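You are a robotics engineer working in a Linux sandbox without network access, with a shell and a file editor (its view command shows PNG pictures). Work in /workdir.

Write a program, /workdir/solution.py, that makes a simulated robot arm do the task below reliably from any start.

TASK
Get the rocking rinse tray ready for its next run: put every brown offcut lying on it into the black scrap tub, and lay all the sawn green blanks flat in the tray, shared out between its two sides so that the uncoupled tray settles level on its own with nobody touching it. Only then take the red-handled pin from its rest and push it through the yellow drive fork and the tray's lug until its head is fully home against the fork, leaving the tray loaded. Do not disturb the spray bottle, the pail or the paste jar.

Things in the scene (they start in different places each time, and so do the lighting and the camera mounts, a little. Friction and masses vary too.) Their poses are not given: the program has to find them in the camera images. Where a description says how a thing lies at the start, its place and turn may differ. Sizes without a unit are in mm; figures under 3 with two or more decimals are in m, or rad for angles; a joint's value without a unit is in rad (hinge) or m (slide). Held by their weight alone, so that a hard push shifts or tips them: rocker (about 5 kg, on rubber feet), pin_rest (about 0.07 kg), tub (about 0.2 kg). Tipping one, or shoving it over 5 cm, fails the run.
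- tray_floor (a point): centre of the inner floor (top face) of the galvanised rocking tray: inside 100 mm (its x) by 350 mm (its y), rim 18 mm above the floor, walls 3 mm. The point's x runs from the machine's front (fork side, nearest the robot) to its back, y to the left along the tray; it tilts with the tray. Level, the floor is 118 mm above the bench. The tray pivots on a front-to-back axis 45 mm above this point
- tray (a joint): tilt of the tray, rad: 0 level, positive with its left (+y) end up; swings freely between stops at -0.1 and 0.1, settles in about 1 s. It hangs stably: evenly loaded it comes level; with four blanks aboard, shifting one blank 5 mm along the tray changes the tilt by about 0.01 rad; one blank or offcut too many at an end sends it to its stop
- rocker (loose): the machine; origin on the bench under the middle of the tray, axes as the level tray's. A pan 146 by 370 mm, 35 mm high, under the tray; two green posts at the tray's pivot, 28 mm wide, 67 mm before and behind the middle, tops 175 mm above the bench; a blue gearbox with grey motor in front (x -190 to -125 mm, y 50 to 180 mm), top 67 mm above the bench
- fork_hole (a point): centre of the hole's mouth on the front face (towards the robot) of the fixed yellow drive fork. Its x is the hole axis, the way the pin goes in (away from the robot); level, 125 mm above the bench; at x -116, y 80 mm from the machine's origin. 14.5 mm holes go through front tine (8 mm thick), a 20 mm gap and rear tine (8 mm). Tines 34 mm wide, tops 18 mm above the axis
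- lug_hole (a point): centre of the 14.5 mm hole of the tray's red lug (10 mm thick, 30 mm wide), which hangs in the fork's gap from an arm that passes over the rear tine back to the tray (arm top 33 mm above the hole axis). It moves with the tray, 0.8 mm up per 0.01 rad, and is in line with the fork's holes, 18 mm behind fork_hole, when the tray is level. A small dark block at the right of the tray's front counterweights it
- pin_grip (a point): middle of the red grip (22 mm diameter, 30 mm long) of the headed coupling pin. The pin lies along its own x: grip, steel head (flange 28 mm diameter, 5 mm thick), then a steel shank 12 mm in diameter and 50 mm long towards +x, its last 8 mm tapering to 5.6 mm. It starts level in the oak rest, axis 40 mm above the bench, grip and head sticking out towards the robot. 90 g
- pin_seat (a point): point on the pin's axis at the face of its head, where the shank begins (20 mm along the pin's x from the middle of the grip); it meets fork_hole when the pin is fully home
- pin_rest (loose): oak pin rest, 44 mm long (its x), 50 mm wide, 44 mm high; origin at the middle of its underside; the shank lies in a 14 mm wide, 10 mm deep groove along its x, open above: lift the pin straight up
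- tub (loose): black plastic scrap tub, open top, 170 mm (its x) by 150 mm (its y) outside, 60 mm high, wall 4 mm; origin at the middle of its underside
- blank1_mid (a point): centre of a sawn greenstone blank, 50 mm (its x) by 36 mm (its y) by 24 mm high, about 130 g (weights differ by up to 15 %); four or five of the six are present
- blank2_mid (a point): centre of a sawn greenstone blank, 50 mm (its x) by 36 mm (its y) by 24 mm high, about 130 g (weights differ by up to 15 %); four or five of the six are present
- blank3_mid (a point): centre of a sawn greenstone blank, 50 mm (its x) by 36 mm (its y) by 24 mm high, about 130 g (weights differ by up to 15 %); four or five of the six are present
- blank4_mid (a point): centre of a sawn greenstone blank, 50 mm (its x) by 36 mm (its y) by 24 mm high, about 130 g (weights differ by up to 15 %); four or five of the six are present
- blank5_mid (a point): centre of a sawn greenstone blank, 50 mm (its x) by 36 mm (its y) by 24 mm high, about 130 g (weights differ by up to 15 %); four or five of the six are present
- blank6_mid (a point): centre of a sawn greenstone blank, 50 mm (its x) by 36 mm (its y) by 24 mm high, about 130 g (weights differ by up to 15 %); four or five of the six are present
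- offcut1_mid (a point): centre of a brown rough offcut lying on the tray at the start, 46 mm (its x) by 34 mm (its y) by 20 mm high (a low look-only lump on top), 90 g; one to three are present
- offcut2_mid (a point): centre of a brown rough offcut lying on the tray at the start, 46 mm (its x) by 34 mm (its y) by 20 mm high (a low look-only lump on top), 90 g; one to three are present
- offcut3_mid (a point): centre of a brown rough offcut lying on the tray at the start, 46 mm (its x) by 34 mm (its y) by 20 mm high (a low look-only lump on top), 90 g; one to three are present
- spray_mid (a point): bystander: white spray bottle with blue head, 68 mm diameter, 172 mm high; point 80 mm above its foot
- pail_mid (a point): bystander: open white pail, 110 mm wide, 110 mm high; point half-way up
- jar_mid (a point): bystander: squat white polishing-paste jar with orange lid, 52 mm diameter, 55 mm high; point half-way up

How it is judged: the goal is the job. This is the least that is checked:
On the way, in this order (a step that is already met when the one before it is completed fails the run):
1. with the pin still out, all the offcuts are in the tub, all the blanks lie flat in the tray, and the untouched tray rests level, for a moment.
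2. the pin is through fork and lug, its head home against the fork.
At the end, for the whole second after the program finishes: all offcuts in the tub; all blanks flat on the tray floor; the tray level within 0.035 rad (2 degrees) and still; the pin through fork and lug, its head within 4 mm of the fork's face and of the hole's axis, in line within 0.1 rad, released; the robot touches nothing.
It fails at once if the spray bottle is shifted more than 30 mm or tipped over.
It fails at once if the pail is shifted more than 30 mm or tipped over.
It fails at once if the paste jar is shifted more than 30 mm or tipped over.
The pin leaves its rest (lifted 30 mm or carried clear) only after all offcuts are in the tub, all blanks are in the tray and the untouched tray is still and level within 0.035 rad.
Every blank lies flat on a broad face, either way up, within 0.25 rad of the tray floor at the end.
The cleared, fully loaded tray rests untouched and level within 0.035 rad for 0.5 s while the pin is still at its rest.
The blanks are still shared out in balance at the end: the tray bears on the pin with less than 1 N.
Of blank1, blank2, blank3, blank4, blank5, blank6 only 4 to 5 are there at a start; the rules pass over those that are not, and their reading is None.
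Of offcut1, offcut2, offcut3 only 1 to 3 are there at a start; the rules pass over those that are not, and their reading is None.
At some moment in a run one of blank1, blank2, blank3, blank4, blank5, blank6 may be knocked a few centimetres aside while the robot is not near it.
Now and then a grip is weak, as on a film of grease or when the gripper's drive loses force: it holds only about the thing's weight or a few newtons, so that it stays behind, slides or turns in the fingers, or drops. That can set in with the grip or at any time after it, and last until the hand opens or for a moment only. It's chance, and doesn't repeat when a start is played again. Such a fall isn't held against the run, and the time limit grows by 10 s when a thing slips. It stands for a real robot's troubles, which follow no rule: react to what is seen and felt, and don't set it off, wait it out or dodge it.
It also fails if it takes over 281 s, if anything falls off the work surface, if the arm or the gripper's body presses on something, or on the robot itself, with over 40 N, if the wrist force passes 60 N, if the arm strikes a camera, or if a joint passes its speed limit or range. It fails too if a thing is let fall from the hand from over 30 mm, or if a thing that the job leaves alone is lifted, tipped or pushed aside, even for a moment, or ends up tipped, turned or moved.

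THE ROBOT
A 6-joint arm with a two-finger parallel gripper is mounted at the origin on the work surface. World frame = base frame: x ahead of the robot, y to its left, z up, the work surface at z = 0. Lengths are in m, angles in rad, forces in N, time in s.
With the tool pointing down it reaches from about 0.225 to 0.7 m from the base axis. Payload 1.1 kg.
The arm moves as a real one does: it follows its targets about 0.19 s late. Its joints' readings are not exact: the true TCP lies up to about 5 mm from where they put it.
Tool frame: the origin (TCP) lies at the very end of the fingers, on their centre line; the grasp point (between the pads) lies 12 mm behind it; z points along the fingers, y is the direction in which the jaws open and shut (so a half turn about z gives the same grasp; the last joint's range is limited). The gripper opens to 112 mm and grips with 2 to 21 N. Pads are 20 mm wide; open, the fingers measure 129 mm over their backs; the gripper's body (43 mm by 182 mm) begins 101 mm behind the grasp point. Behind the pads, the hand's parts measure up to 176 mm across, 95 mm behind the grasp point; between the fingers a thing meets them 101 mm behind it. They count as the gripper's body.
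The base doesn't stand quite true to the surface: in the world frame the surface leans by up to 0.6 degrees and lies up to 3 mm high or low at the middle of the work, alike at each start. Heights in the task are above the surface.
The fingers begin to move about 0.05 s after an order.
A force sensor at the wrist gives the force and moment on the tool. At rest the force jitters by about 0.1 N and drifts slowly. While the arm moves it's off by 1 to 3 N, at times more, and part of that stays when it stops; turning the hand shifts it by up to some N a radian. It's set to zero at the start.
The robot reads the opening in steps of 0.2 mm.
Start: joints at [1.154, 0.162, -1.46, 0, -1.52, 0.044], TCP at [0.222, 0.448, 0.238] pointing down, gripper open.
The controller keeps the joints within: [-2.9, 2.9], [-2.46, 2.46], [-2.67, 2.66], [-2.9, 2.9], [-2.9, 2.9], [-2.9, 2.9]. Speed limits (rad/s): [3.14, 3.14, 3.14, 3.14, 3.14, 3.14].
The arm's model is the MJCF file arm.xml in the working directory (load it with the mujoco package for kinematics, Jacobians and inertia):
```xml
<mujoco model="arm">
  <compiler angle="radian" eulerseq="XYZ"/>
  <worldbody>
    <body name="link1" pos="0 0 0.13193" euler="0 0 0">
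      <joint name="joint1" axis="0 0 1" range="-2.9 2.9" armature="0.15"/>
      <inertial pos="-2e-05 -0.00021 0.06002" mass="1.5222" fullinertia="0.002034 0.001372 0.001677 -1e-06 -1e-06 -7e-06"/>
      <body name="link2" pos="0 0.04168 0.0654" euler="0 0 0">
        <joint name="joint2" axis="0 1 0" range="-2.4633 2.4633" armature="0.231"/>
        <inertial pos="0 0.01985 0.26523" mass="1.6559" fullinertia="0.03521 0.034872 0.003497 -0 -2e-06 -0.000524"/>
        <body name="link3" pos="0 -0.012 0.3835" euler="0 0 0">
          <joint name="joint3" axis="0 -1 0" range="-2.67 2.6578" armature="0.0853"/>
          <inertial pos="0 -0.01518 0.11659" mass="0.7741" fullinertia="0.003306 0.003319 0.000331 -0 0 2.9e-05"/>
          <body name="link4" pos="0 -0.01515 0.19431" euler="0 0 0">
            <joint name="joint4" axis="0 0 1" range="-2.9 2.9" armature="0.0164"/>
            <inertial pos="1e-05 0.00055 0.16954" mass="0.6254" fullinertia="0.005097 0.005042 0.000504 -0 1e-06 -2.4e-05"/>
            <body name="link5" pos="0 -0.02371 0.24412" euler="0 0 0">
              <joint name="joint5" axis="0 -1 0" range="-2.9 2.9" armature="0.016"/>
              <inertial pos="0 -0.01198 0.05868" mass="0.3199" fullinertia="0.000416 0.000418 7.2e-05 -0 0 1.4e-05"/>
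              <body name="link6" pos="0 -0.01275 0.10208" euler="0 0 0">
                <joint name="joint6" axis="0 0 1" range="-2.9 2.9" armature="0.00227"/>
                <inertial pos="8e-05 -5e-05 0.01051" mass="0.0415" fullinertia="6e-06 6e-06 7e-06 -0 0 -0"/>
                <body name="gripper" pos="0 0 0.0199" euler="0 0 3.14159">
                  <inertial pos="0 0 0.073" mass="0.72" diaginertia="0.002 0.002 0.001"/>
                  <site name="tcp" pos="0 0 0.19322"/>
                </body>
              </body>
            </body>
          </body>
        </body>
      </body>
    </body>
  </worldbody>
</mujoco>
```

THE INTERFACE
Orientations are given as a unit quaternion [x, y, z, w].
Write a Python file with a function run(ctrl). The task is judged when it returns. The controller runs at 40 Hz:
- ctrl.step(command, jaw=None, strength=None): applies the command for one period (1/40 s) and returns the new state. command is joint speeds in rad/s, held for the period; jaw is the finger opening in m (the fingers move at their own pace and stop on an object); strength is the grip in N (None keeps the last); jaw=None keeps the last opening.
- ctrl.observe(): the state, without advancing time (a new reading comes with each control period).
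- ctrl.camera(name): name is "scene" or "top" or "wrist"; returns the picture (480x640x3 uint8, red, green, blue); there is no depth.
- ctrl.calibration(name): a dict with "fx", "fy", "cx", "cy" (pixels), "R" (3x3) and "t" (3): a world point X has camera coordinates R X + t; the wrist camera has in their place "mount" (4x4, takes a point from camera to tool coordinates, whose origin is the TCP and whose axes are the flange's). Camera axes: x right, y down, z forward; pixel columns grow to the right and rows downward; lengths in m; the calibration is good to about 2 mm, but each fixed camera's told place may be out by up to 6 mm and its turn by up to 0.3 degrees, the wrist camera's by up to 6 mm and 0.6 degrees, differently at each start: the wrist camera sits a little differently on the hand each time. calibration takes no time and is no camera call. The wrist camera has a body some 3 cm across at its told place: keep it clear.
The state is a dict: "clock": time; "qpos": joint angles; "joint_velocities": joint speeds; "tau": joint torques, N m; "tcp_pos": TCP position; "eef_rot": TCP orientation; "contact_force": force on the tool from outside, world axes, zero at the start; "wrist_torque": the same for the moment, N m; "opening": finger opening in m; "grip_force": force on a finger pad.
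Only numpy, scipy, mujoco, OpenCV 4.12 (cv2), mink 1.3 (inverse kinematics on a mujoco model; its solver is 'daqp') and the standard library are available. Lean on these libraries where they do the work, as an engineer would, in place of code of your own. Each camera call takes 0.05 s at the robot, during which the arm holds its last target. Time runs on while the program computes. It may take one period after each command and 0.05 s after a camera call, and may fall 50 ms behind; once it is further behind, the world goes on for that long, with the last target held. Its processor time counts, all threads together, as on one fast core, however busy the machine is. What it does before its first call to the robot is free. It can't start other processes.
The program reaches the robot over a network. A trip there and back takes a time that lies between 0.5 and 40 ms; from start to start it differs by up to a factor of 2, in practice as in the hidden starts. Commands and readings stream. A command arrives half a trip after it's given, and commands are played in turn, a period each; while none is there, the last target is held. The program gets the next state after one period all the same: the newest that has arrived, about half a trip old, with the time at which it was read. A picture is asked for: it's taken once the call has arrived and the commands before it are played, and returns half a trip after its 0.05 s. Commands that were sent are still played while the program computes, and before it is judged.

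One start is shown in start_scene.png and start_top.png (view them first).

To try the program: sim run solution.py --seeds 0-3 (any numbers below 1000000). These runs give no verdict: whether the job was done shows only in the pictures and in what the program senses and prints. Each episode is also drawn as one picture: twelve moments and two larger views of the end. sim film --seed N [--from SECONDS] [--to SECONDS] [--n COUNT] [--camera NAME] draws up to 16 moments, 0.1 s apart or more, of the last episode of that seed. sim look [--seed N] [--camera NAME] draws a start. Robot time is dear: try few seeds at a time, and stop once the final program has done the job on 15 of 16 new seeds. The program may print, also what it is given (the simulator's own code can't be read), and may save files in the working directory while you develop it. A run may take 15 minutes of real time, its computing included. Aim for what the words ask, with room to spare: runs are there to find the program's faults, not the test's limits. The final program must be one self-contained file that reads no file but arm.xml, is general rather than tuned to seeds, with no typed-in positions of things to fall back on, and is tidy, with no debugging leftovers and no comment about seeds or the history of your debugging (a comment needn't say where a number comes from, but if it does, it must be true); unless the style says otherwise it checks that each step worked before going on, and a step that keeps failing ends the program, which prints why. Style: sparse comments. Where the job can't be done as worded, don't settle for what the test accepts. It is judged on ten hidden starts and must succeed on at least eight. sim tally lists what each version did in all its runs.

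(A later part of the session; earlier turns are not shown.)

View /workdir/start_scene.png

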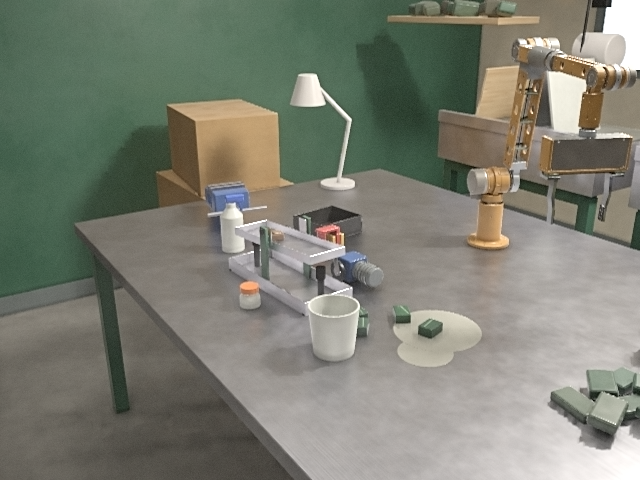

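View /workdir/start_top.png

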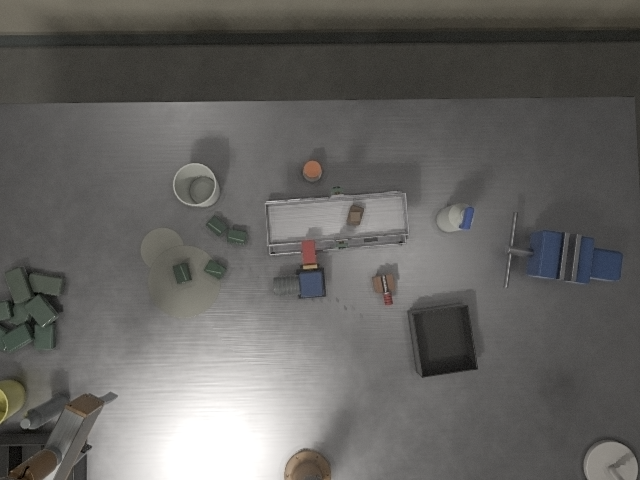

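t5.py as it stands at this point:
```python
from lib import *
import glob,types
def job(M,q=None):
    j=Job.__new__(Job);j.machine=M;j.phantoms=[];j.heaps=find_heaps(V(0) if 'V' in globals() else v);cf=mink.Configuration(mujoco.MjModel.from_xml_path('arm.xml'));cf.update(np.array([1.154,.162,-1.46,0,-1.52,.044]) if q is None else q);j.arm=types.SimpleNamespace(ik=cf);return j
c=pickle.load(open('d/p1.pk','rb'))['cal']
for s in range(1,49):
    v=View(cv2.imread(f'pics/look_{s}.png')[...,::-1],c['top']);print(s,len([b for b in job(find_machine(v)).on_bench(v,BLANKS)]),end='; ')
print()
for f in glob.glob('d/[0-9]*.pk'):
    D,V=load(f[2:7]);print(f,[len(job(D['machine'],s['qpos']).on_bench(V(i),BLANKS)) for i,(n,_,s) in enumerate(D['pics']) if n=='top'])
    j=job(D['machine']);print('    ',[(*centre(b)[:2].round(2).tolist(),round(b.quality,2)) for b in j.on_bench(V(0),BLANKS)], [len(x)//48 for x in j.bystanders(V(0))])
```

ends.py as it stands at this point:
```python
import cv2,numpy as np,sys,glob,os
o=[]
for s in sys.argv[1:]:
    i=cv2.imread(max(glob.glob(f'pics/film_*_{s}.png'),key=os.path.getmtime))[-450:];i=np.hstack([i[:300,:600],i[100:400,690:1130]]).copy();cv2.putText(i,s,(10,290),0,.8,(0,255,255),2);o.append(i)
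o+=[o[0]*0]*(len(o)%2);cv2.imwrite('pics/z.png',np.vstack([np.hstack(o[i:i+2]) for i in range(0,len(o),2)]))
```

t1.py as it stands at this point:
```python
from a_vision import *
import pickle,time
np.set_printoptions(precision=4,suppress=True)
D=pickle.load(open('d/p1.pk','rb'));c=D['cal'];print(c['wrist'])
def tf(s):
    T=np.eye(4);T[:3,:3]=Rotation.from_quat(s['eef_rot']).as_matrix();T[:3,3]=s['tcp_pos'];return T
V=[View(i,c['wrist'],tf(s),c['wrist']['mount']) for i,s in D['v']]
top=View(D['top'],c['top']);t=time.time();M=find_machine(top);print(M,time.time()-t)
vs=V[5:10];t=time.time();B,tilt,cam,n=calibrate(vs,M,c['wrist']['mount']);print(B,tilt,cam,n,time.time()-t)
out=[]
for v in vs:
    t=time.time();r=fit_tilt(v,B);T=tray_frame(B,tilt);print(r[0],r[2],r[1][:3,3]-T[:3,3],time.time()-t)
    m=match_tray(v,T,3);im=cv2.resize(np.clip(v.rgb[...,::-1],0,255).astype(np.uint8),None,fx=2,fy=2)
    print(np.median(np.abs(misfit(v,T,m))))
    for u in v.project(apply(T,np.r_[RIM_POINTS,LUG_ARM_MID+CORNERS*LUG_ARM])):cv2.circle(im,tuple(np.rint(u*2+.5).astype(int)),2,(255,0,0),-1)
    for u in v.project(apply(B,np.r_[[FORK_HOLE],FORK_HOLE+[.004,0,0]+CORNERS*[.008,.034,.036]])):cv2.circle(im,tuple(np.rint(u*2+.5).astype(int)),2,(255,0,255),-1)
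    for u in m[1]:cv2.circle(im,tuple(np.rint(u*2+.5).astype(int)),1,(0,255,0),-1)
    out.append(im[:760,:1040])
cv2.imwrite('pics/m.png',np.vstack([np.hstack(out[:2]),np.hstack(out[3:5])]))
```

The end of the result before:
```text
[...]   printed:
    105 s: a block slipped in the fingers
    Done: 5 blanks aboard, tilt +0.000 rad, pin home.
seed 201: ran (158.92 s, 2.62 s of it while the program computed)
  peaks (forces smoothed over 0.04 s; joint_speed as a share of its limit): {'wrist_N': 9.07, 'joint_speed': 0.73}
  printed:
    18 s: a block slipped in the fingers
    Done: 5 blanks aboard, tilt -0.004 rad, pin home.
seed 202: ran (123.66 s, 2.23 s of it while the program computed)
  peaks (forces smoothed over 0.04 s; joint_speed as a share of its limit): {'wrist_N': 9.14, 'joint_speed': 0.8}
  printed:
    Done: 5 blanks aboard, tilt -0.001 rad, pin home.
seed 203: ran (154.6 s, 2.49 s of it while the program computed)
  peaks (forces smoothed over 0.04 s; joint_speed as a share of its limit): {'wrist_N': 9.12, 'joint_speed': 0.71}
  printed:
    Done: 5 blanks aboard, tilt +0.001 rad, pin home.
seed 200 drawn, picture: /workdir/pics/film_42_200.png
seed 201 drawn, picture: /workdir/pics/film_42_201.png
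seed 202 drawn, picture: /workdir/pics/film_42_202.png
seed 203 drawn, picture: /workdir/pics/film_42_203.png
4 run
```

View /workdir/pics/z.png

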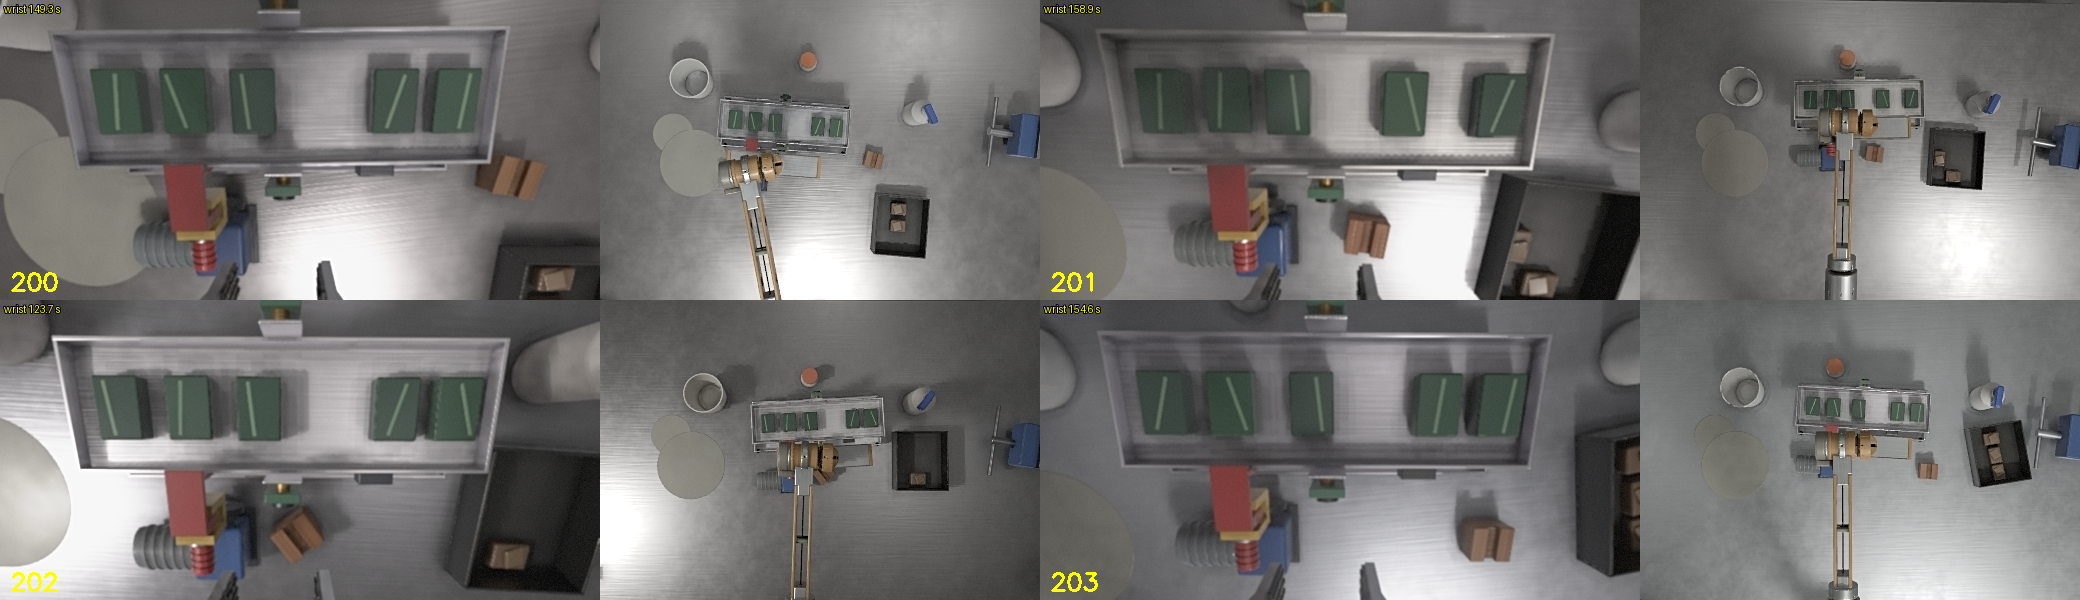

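```bash
cd /workdir; sim run solution.py --seeds 204-209 | grep -v drawn; python3 ends.py $(seq 204 209)
```

View /workdir/pics/z.png

```text
seed 204: ran (156.61 s, 2.58 s of it while the program computed)
  peaks (forces smoothed over 0.04 s; joint_speed as a share of its limit): {'wrist_N': 9.43, 'joint_speed': 0.79}
  printed:
    Done: 5 blanks aboard, tilt -0.002 rad, pin home.
seed 205: ran (137.13 s, 2.09 s of it while the program computed)
  peaks (forces smoothed over 0.04 s; joint_speed as a share of its limit): {'wrist_N': 8.83, 'joint_speed': 0.68}
  printed:
    Done: 5 blanks aboard, tilt -0.000 rad, pin home.
seed 206: ran (153.77 s, 3.07 s of it while the program computed)
  peaks (forces smoothed over 0.04 s; joint_speed as a share of its limit): {'wrist_N': 9.05, 'joint_speed': 0.67}
  printed:
    Done: 5 blanks aboard, tilt -0.001 rad, pin home.
seed 207: ran (143.29 s, 2.42 s of it while the program computed)
  peaks (forces smoothed over 0.04 s; joint_speed as a share of its limit): {'wrist_N': 8.85, 'joint_speed': 0.81}
  printed:
    Done: 5 blanks aboard, tilt -0.002 rad, pin home.
seed 208: ran (116.52 s, 2.78 s of it while the program computed)
  peaks (forces smoothed over 0.04 s; joint_speed as a share of its limit): {'wrist_N': 9.35, 'joint_speed': 0.67}
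  printed:
    Done: 4 blanks aboard, tilt -0.003 rad, pin home.
seed 209: ran (142.5 s, 2.48 s of it while the program computed)
  peaks (forces smoothed over 0.04 s; joint_speed as a share of its limit): {'wrist_N': 8.86, 'joint_speed': 0.67}
  printed:
    Done: 5 blanks aboard, tilt +0.001 rad, pin home.
6 run
```

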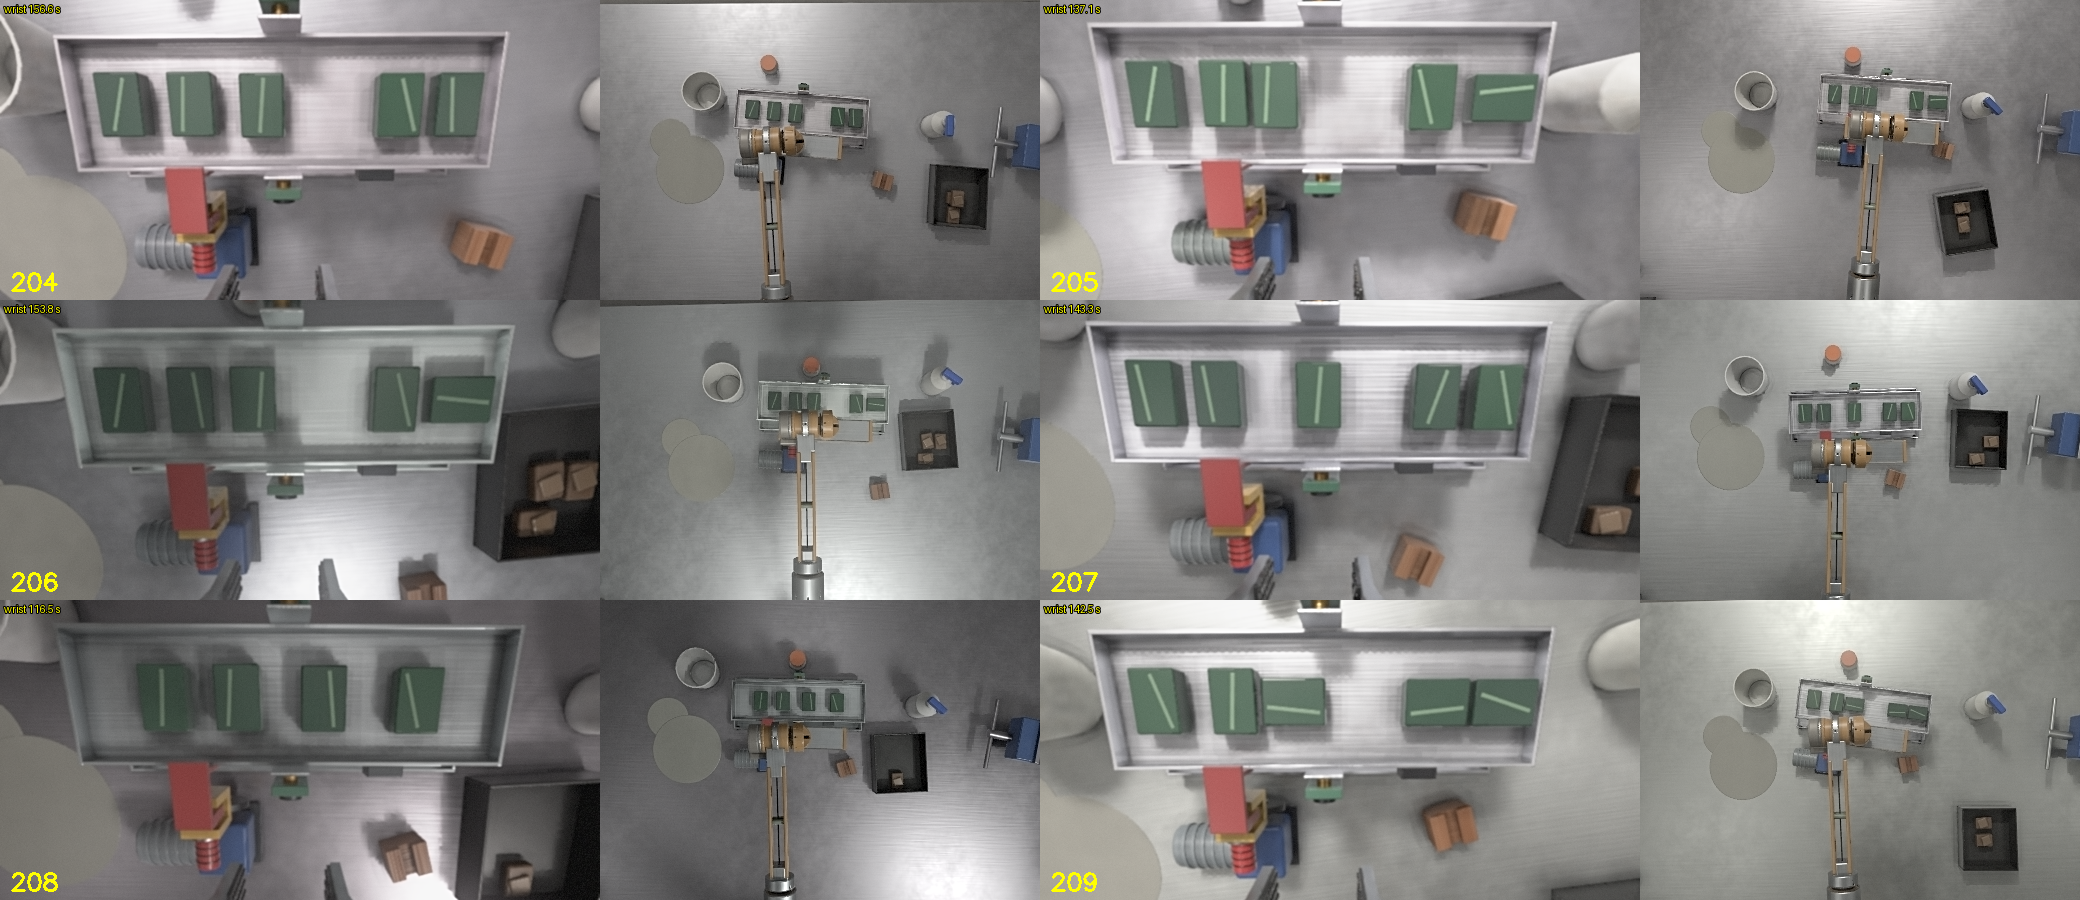

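```bash
cd /workdir; sim run solution.py --seeds 210-215 | grep -v drawn; python3 ends.py $(seq 210 215); for s in $(seq 200 215); do sim look --seed $s --camera top >/dev/null; done; python3 - <<'E'
import cv2,numpy as np,glob
o=[]
for s in range(200,216):
    a=cv2.resize(cv2.imread(f'pics/look_{s}.png',0),(600,450),interpolation=cv2.INTER_AREA);b=cv2.imread(glob.glob(f'pics/film_*_{s}.png')[0],0)[-450:,600:]
    i=np.dstack([b,b,a])[110:400,70:550].copy();cv2.putText(i,str(s),(5,280),0,.7,(0,255,255),2);o.append(i)
cv2.imwrite('pics/m.png',np.vstack([np.hstack(o[i:i+4]) for i in range(0,16,4)]))
E
sim tally solution.py | tail -25
```

View /workdir/pics/z.png

View /workdir/pics/m.png

```text
seed 210: ran (133.36 s, 2.42 s of it while the program computed)
  peaks (forces smoothed over 0.04 s; joint_speed as a share of its limit): {'wrist_N': 9.07, 'joint_speed': 0.72}
  printed:
    Done: 4 blanks aboard, tilt -0.004 rad, pin home.
seed 211: ran (136.21 s, 2.22 s of it while the program computed)
  peaks (forces smoothed over 0.04 s; joint_speed as a share of its limit): {'wrist_N': 9.17, 'joint_speed': 0.68}
  printed:
    Done: 5 blanks aboard, tilt -0.001 rad, pin home.
seed 212: ran (122.27 s, 2.12 s of it while the program computed)
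  peaks (forces smoothed over 0.04 s; joint_speed as a share of its limit): {'wrist_N': 8.93, 'joint_speed': 0.79}
  printed:
    Done: 4 blanks aboard, tilt -0.001 rad, pin home.
seed 213: ran (116.32 s, 2.17 s of it while the program computed)
  peaks (forces smoothed over 0.04 s; joint_speed as a share of its limit): {'wrist_N': 8.99, 'joint_speed': 0.67}
  printed:
    Done: 4 blanks aboard, tilt -0.004 rad, pin home.
seed 214: ran (141.48 s, 2.34 s of it while the program computed)
  peaks (forces smoothed over 0.04 s; joint_speed as a share of its limit): {'wrist_N': 9.12, 'joint_speed': 0.68}
  printed:
    Done: 4 blanks aboard, tilt +0.000 rad, pin home.
seed 215: ran (171.12 s, 2.94 s of it while the program computed)
  peaks (forces smoothed over 0.04 s; joint_speed as a share of its limit): {'wrist_N': 11.78, 'joint_speed': 0.71}
  printed:
    125 s: the pin did not come up with the fingers
    134 s: the pin did not come up with the fingers
    143 s: the pin did not come up with the fingers
    151 s: the fingers could not be put round the pin
    159 s: the fingers could not be put round the pin
    170 s: the fingers could not be put round the pin
    Stopped: the pin could not be put through the fork.
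6 run
versions 1-1: 1 runs
version 2, p1.py: 1 runs, on seeds 1; peak wrist force 2 N, highest fall 0 mm, largest shift of a thing to be left alone 0 mm
version 3, dev.py: 1 runs, on seeds 1; peak wrist force 9 N, highest fall 3 mm, largest shift of a thing to be left alone 2 mm
version 4, dev.py: 3 runs, on seeds 14,25,36; peak wrist force 9 N, highest fall 2 mm, largest shift of a thing to be left alone 2 mm
version 5, dev.py: 4 runs, on seeds 13,29,36,41; peak wrist force 9 N, highest fall 2 mm, largest shift of a thing to be left alone 1 mm
version 6, fault.py: 3 runs, on seeds 2-3,13; peak wrist force 9 N, highest fall 188 mm, largest shift of a thing to be left alone 2 mm
version 7, fault.py: 2 runs, on seeds 3,5; peak wrist force 10 N, highest fall 154 mm, largest shift of a thing to be left alone 2 mm
version 8, dev.py: 4 runs, on seeds 6,10,16,32; peak wrist force 21 N, highest fall 2 mm, largest shift of a thing to be left alone 1 mm
version 9, dev.py: 6 runs, on seeds 6,32,100-103; peak wrist force 45 N, highest fall 6 mm, largest shift of a thing to be left alone 37 mm
version 10, dev.py: 6 runs, on seeds 6,32,100,102,104-105; peak wrist force 1 N, highest fall 0 mm, largest shift of a thing to be left alone 0 mm
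version 11, dev.py: 6 runs, on seeds 6,32,100,102,104-105; peak wrist force 9 N, highest fall 2 mm, largest shift of a thing to be left alone 10 mm
version 12, dev.py: 1 runs, on seeds 6; peak wrist force 9 N, highest fall 2 mm, largest shift of a thing to be left alone 1 mm
version 13, solution.py as it stands: 16 runs, on seeds 200-215; peak wrist force 12 N, highest fall 6 mm, largest shift of a thing to be left alone 3 mm
[ WARN:0@0.009] global loadsave.cpp:275 findDecoder imread_('pics/look_200.png'): can't open/read file: check file path/integrity
Traceback (most recent call last):
  File "<stdin>", line 4, in <module>
cv2.error: OpenCV(4.12.0) /io/opencv/modules/imgproc/src/resize.cpp:4208: error: (-215:Assertion failed) !ssize.empty() in function 'resize'
```

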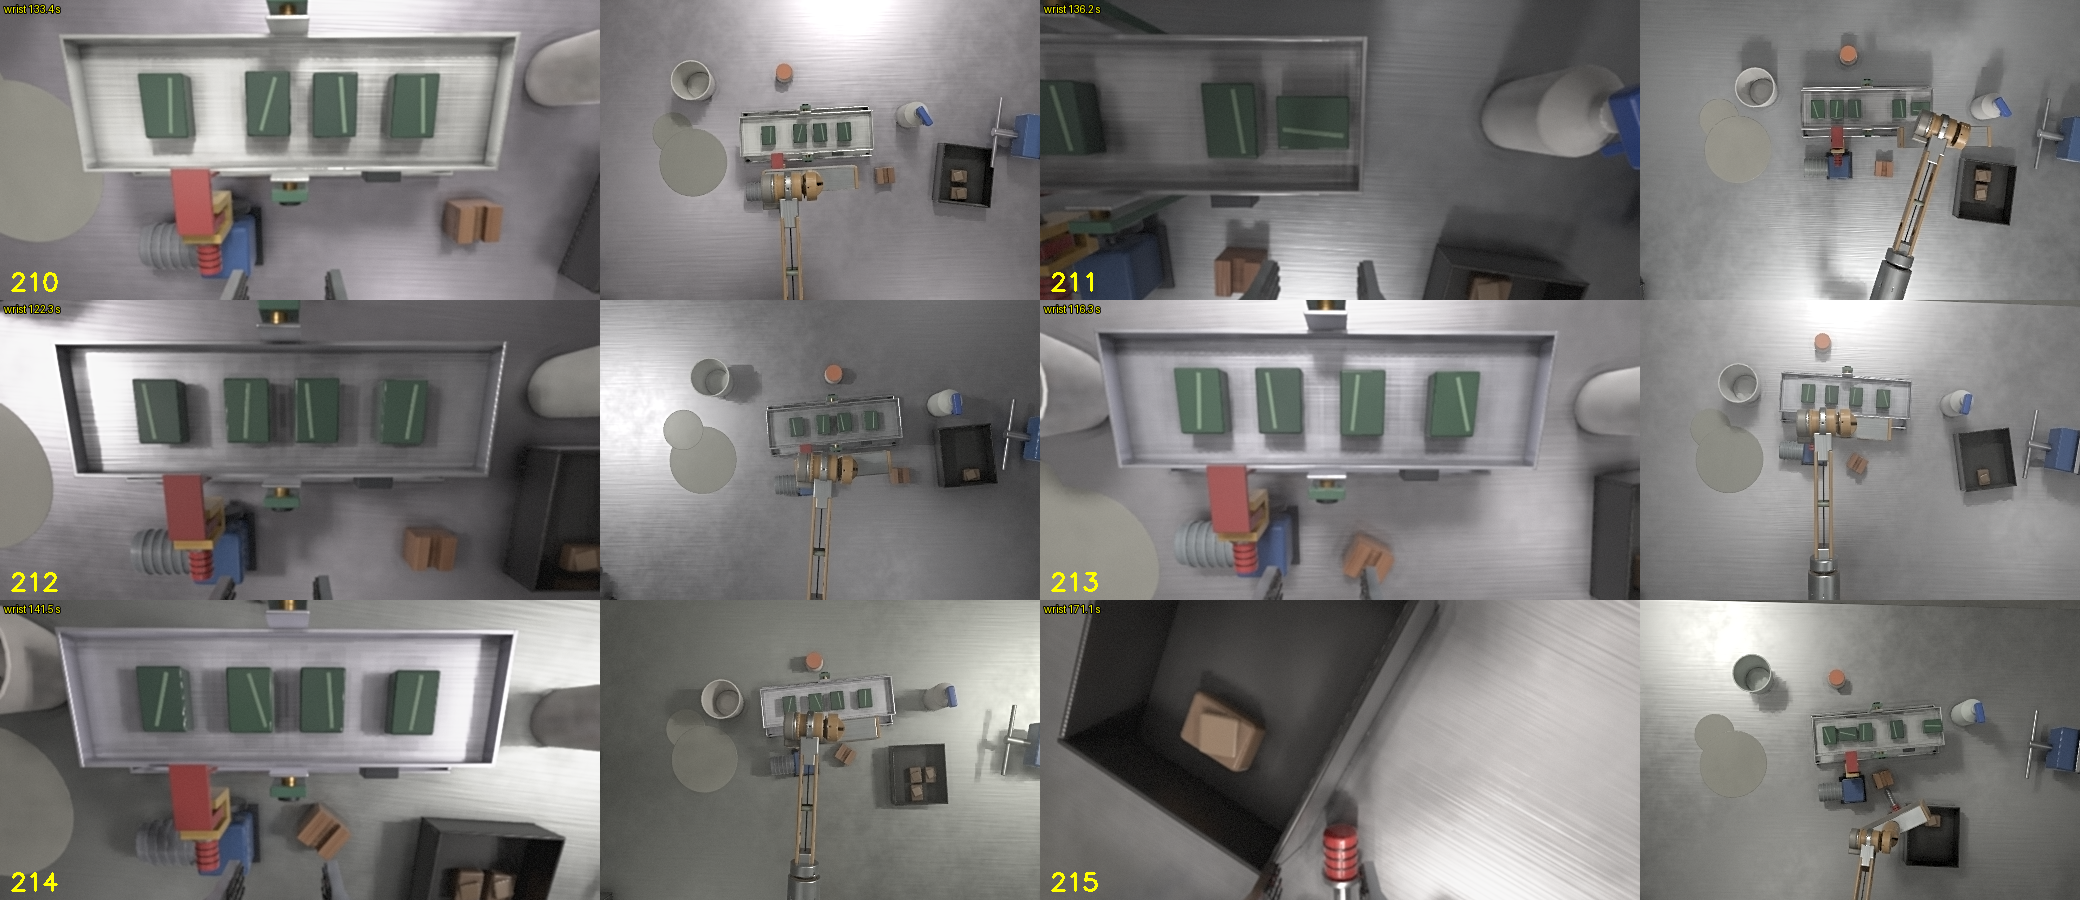

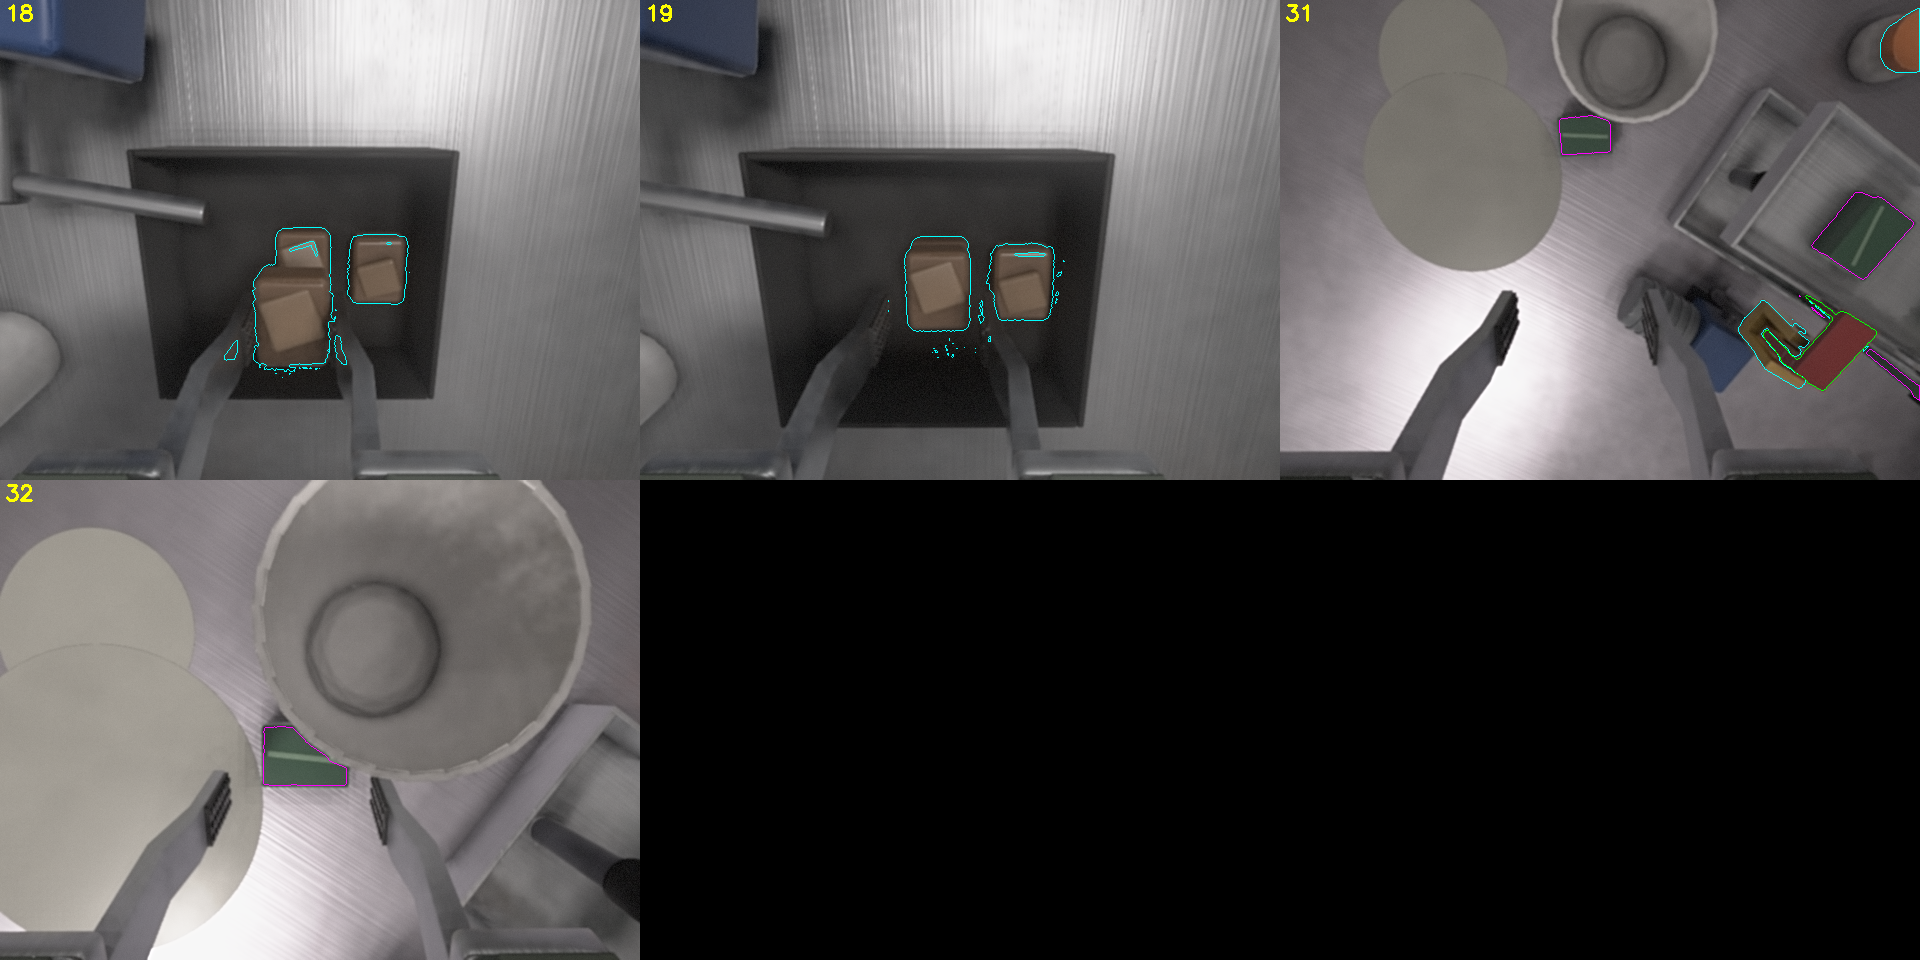

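```bash
cd /workdir; f=$(sim film --seed 215 --from 121 --to 146 --n 16 --camera wrist | awk '{print $2}'); cp $f pics/m.png; grep -n '#' solution.py | grep -v -- '---'; grep -nE 'open\(|pickle|seed' solution.py
```

View /workdir/pics/m.png

```text
35:# Places along the tray in the order of loading: the last has a short lever, so its weight matters least.
628:        model.joint('joint3').range[1] = -0.25  # Keeps the elbow up.
783:    # Looking
865:        # The machine's measured lean is partly the arm's own error, so only half of it is believed.
923:    # Blocks
1113:        if grasp.kind is not BLANKS:  # Held on edge: set it down where there is room to turn it flat.
1200:    # The pin
```

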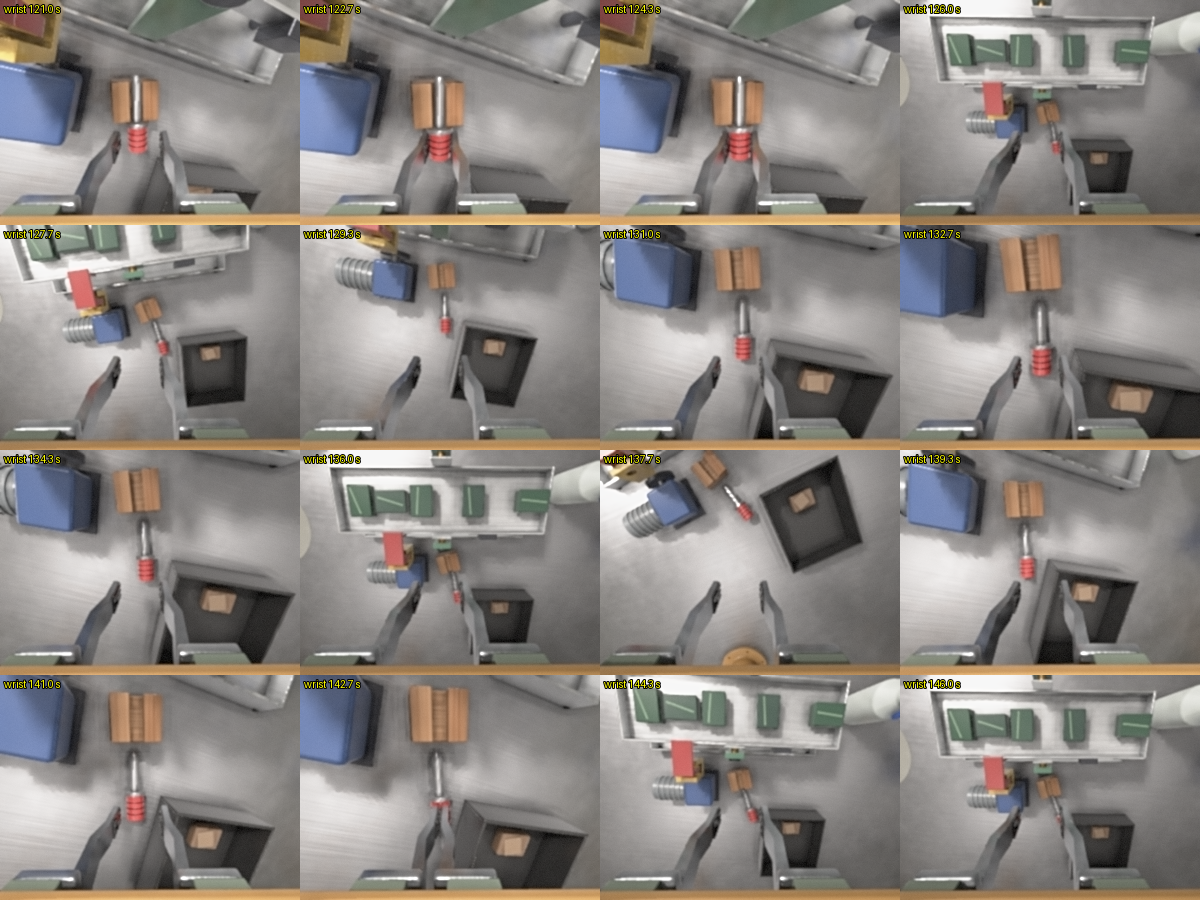

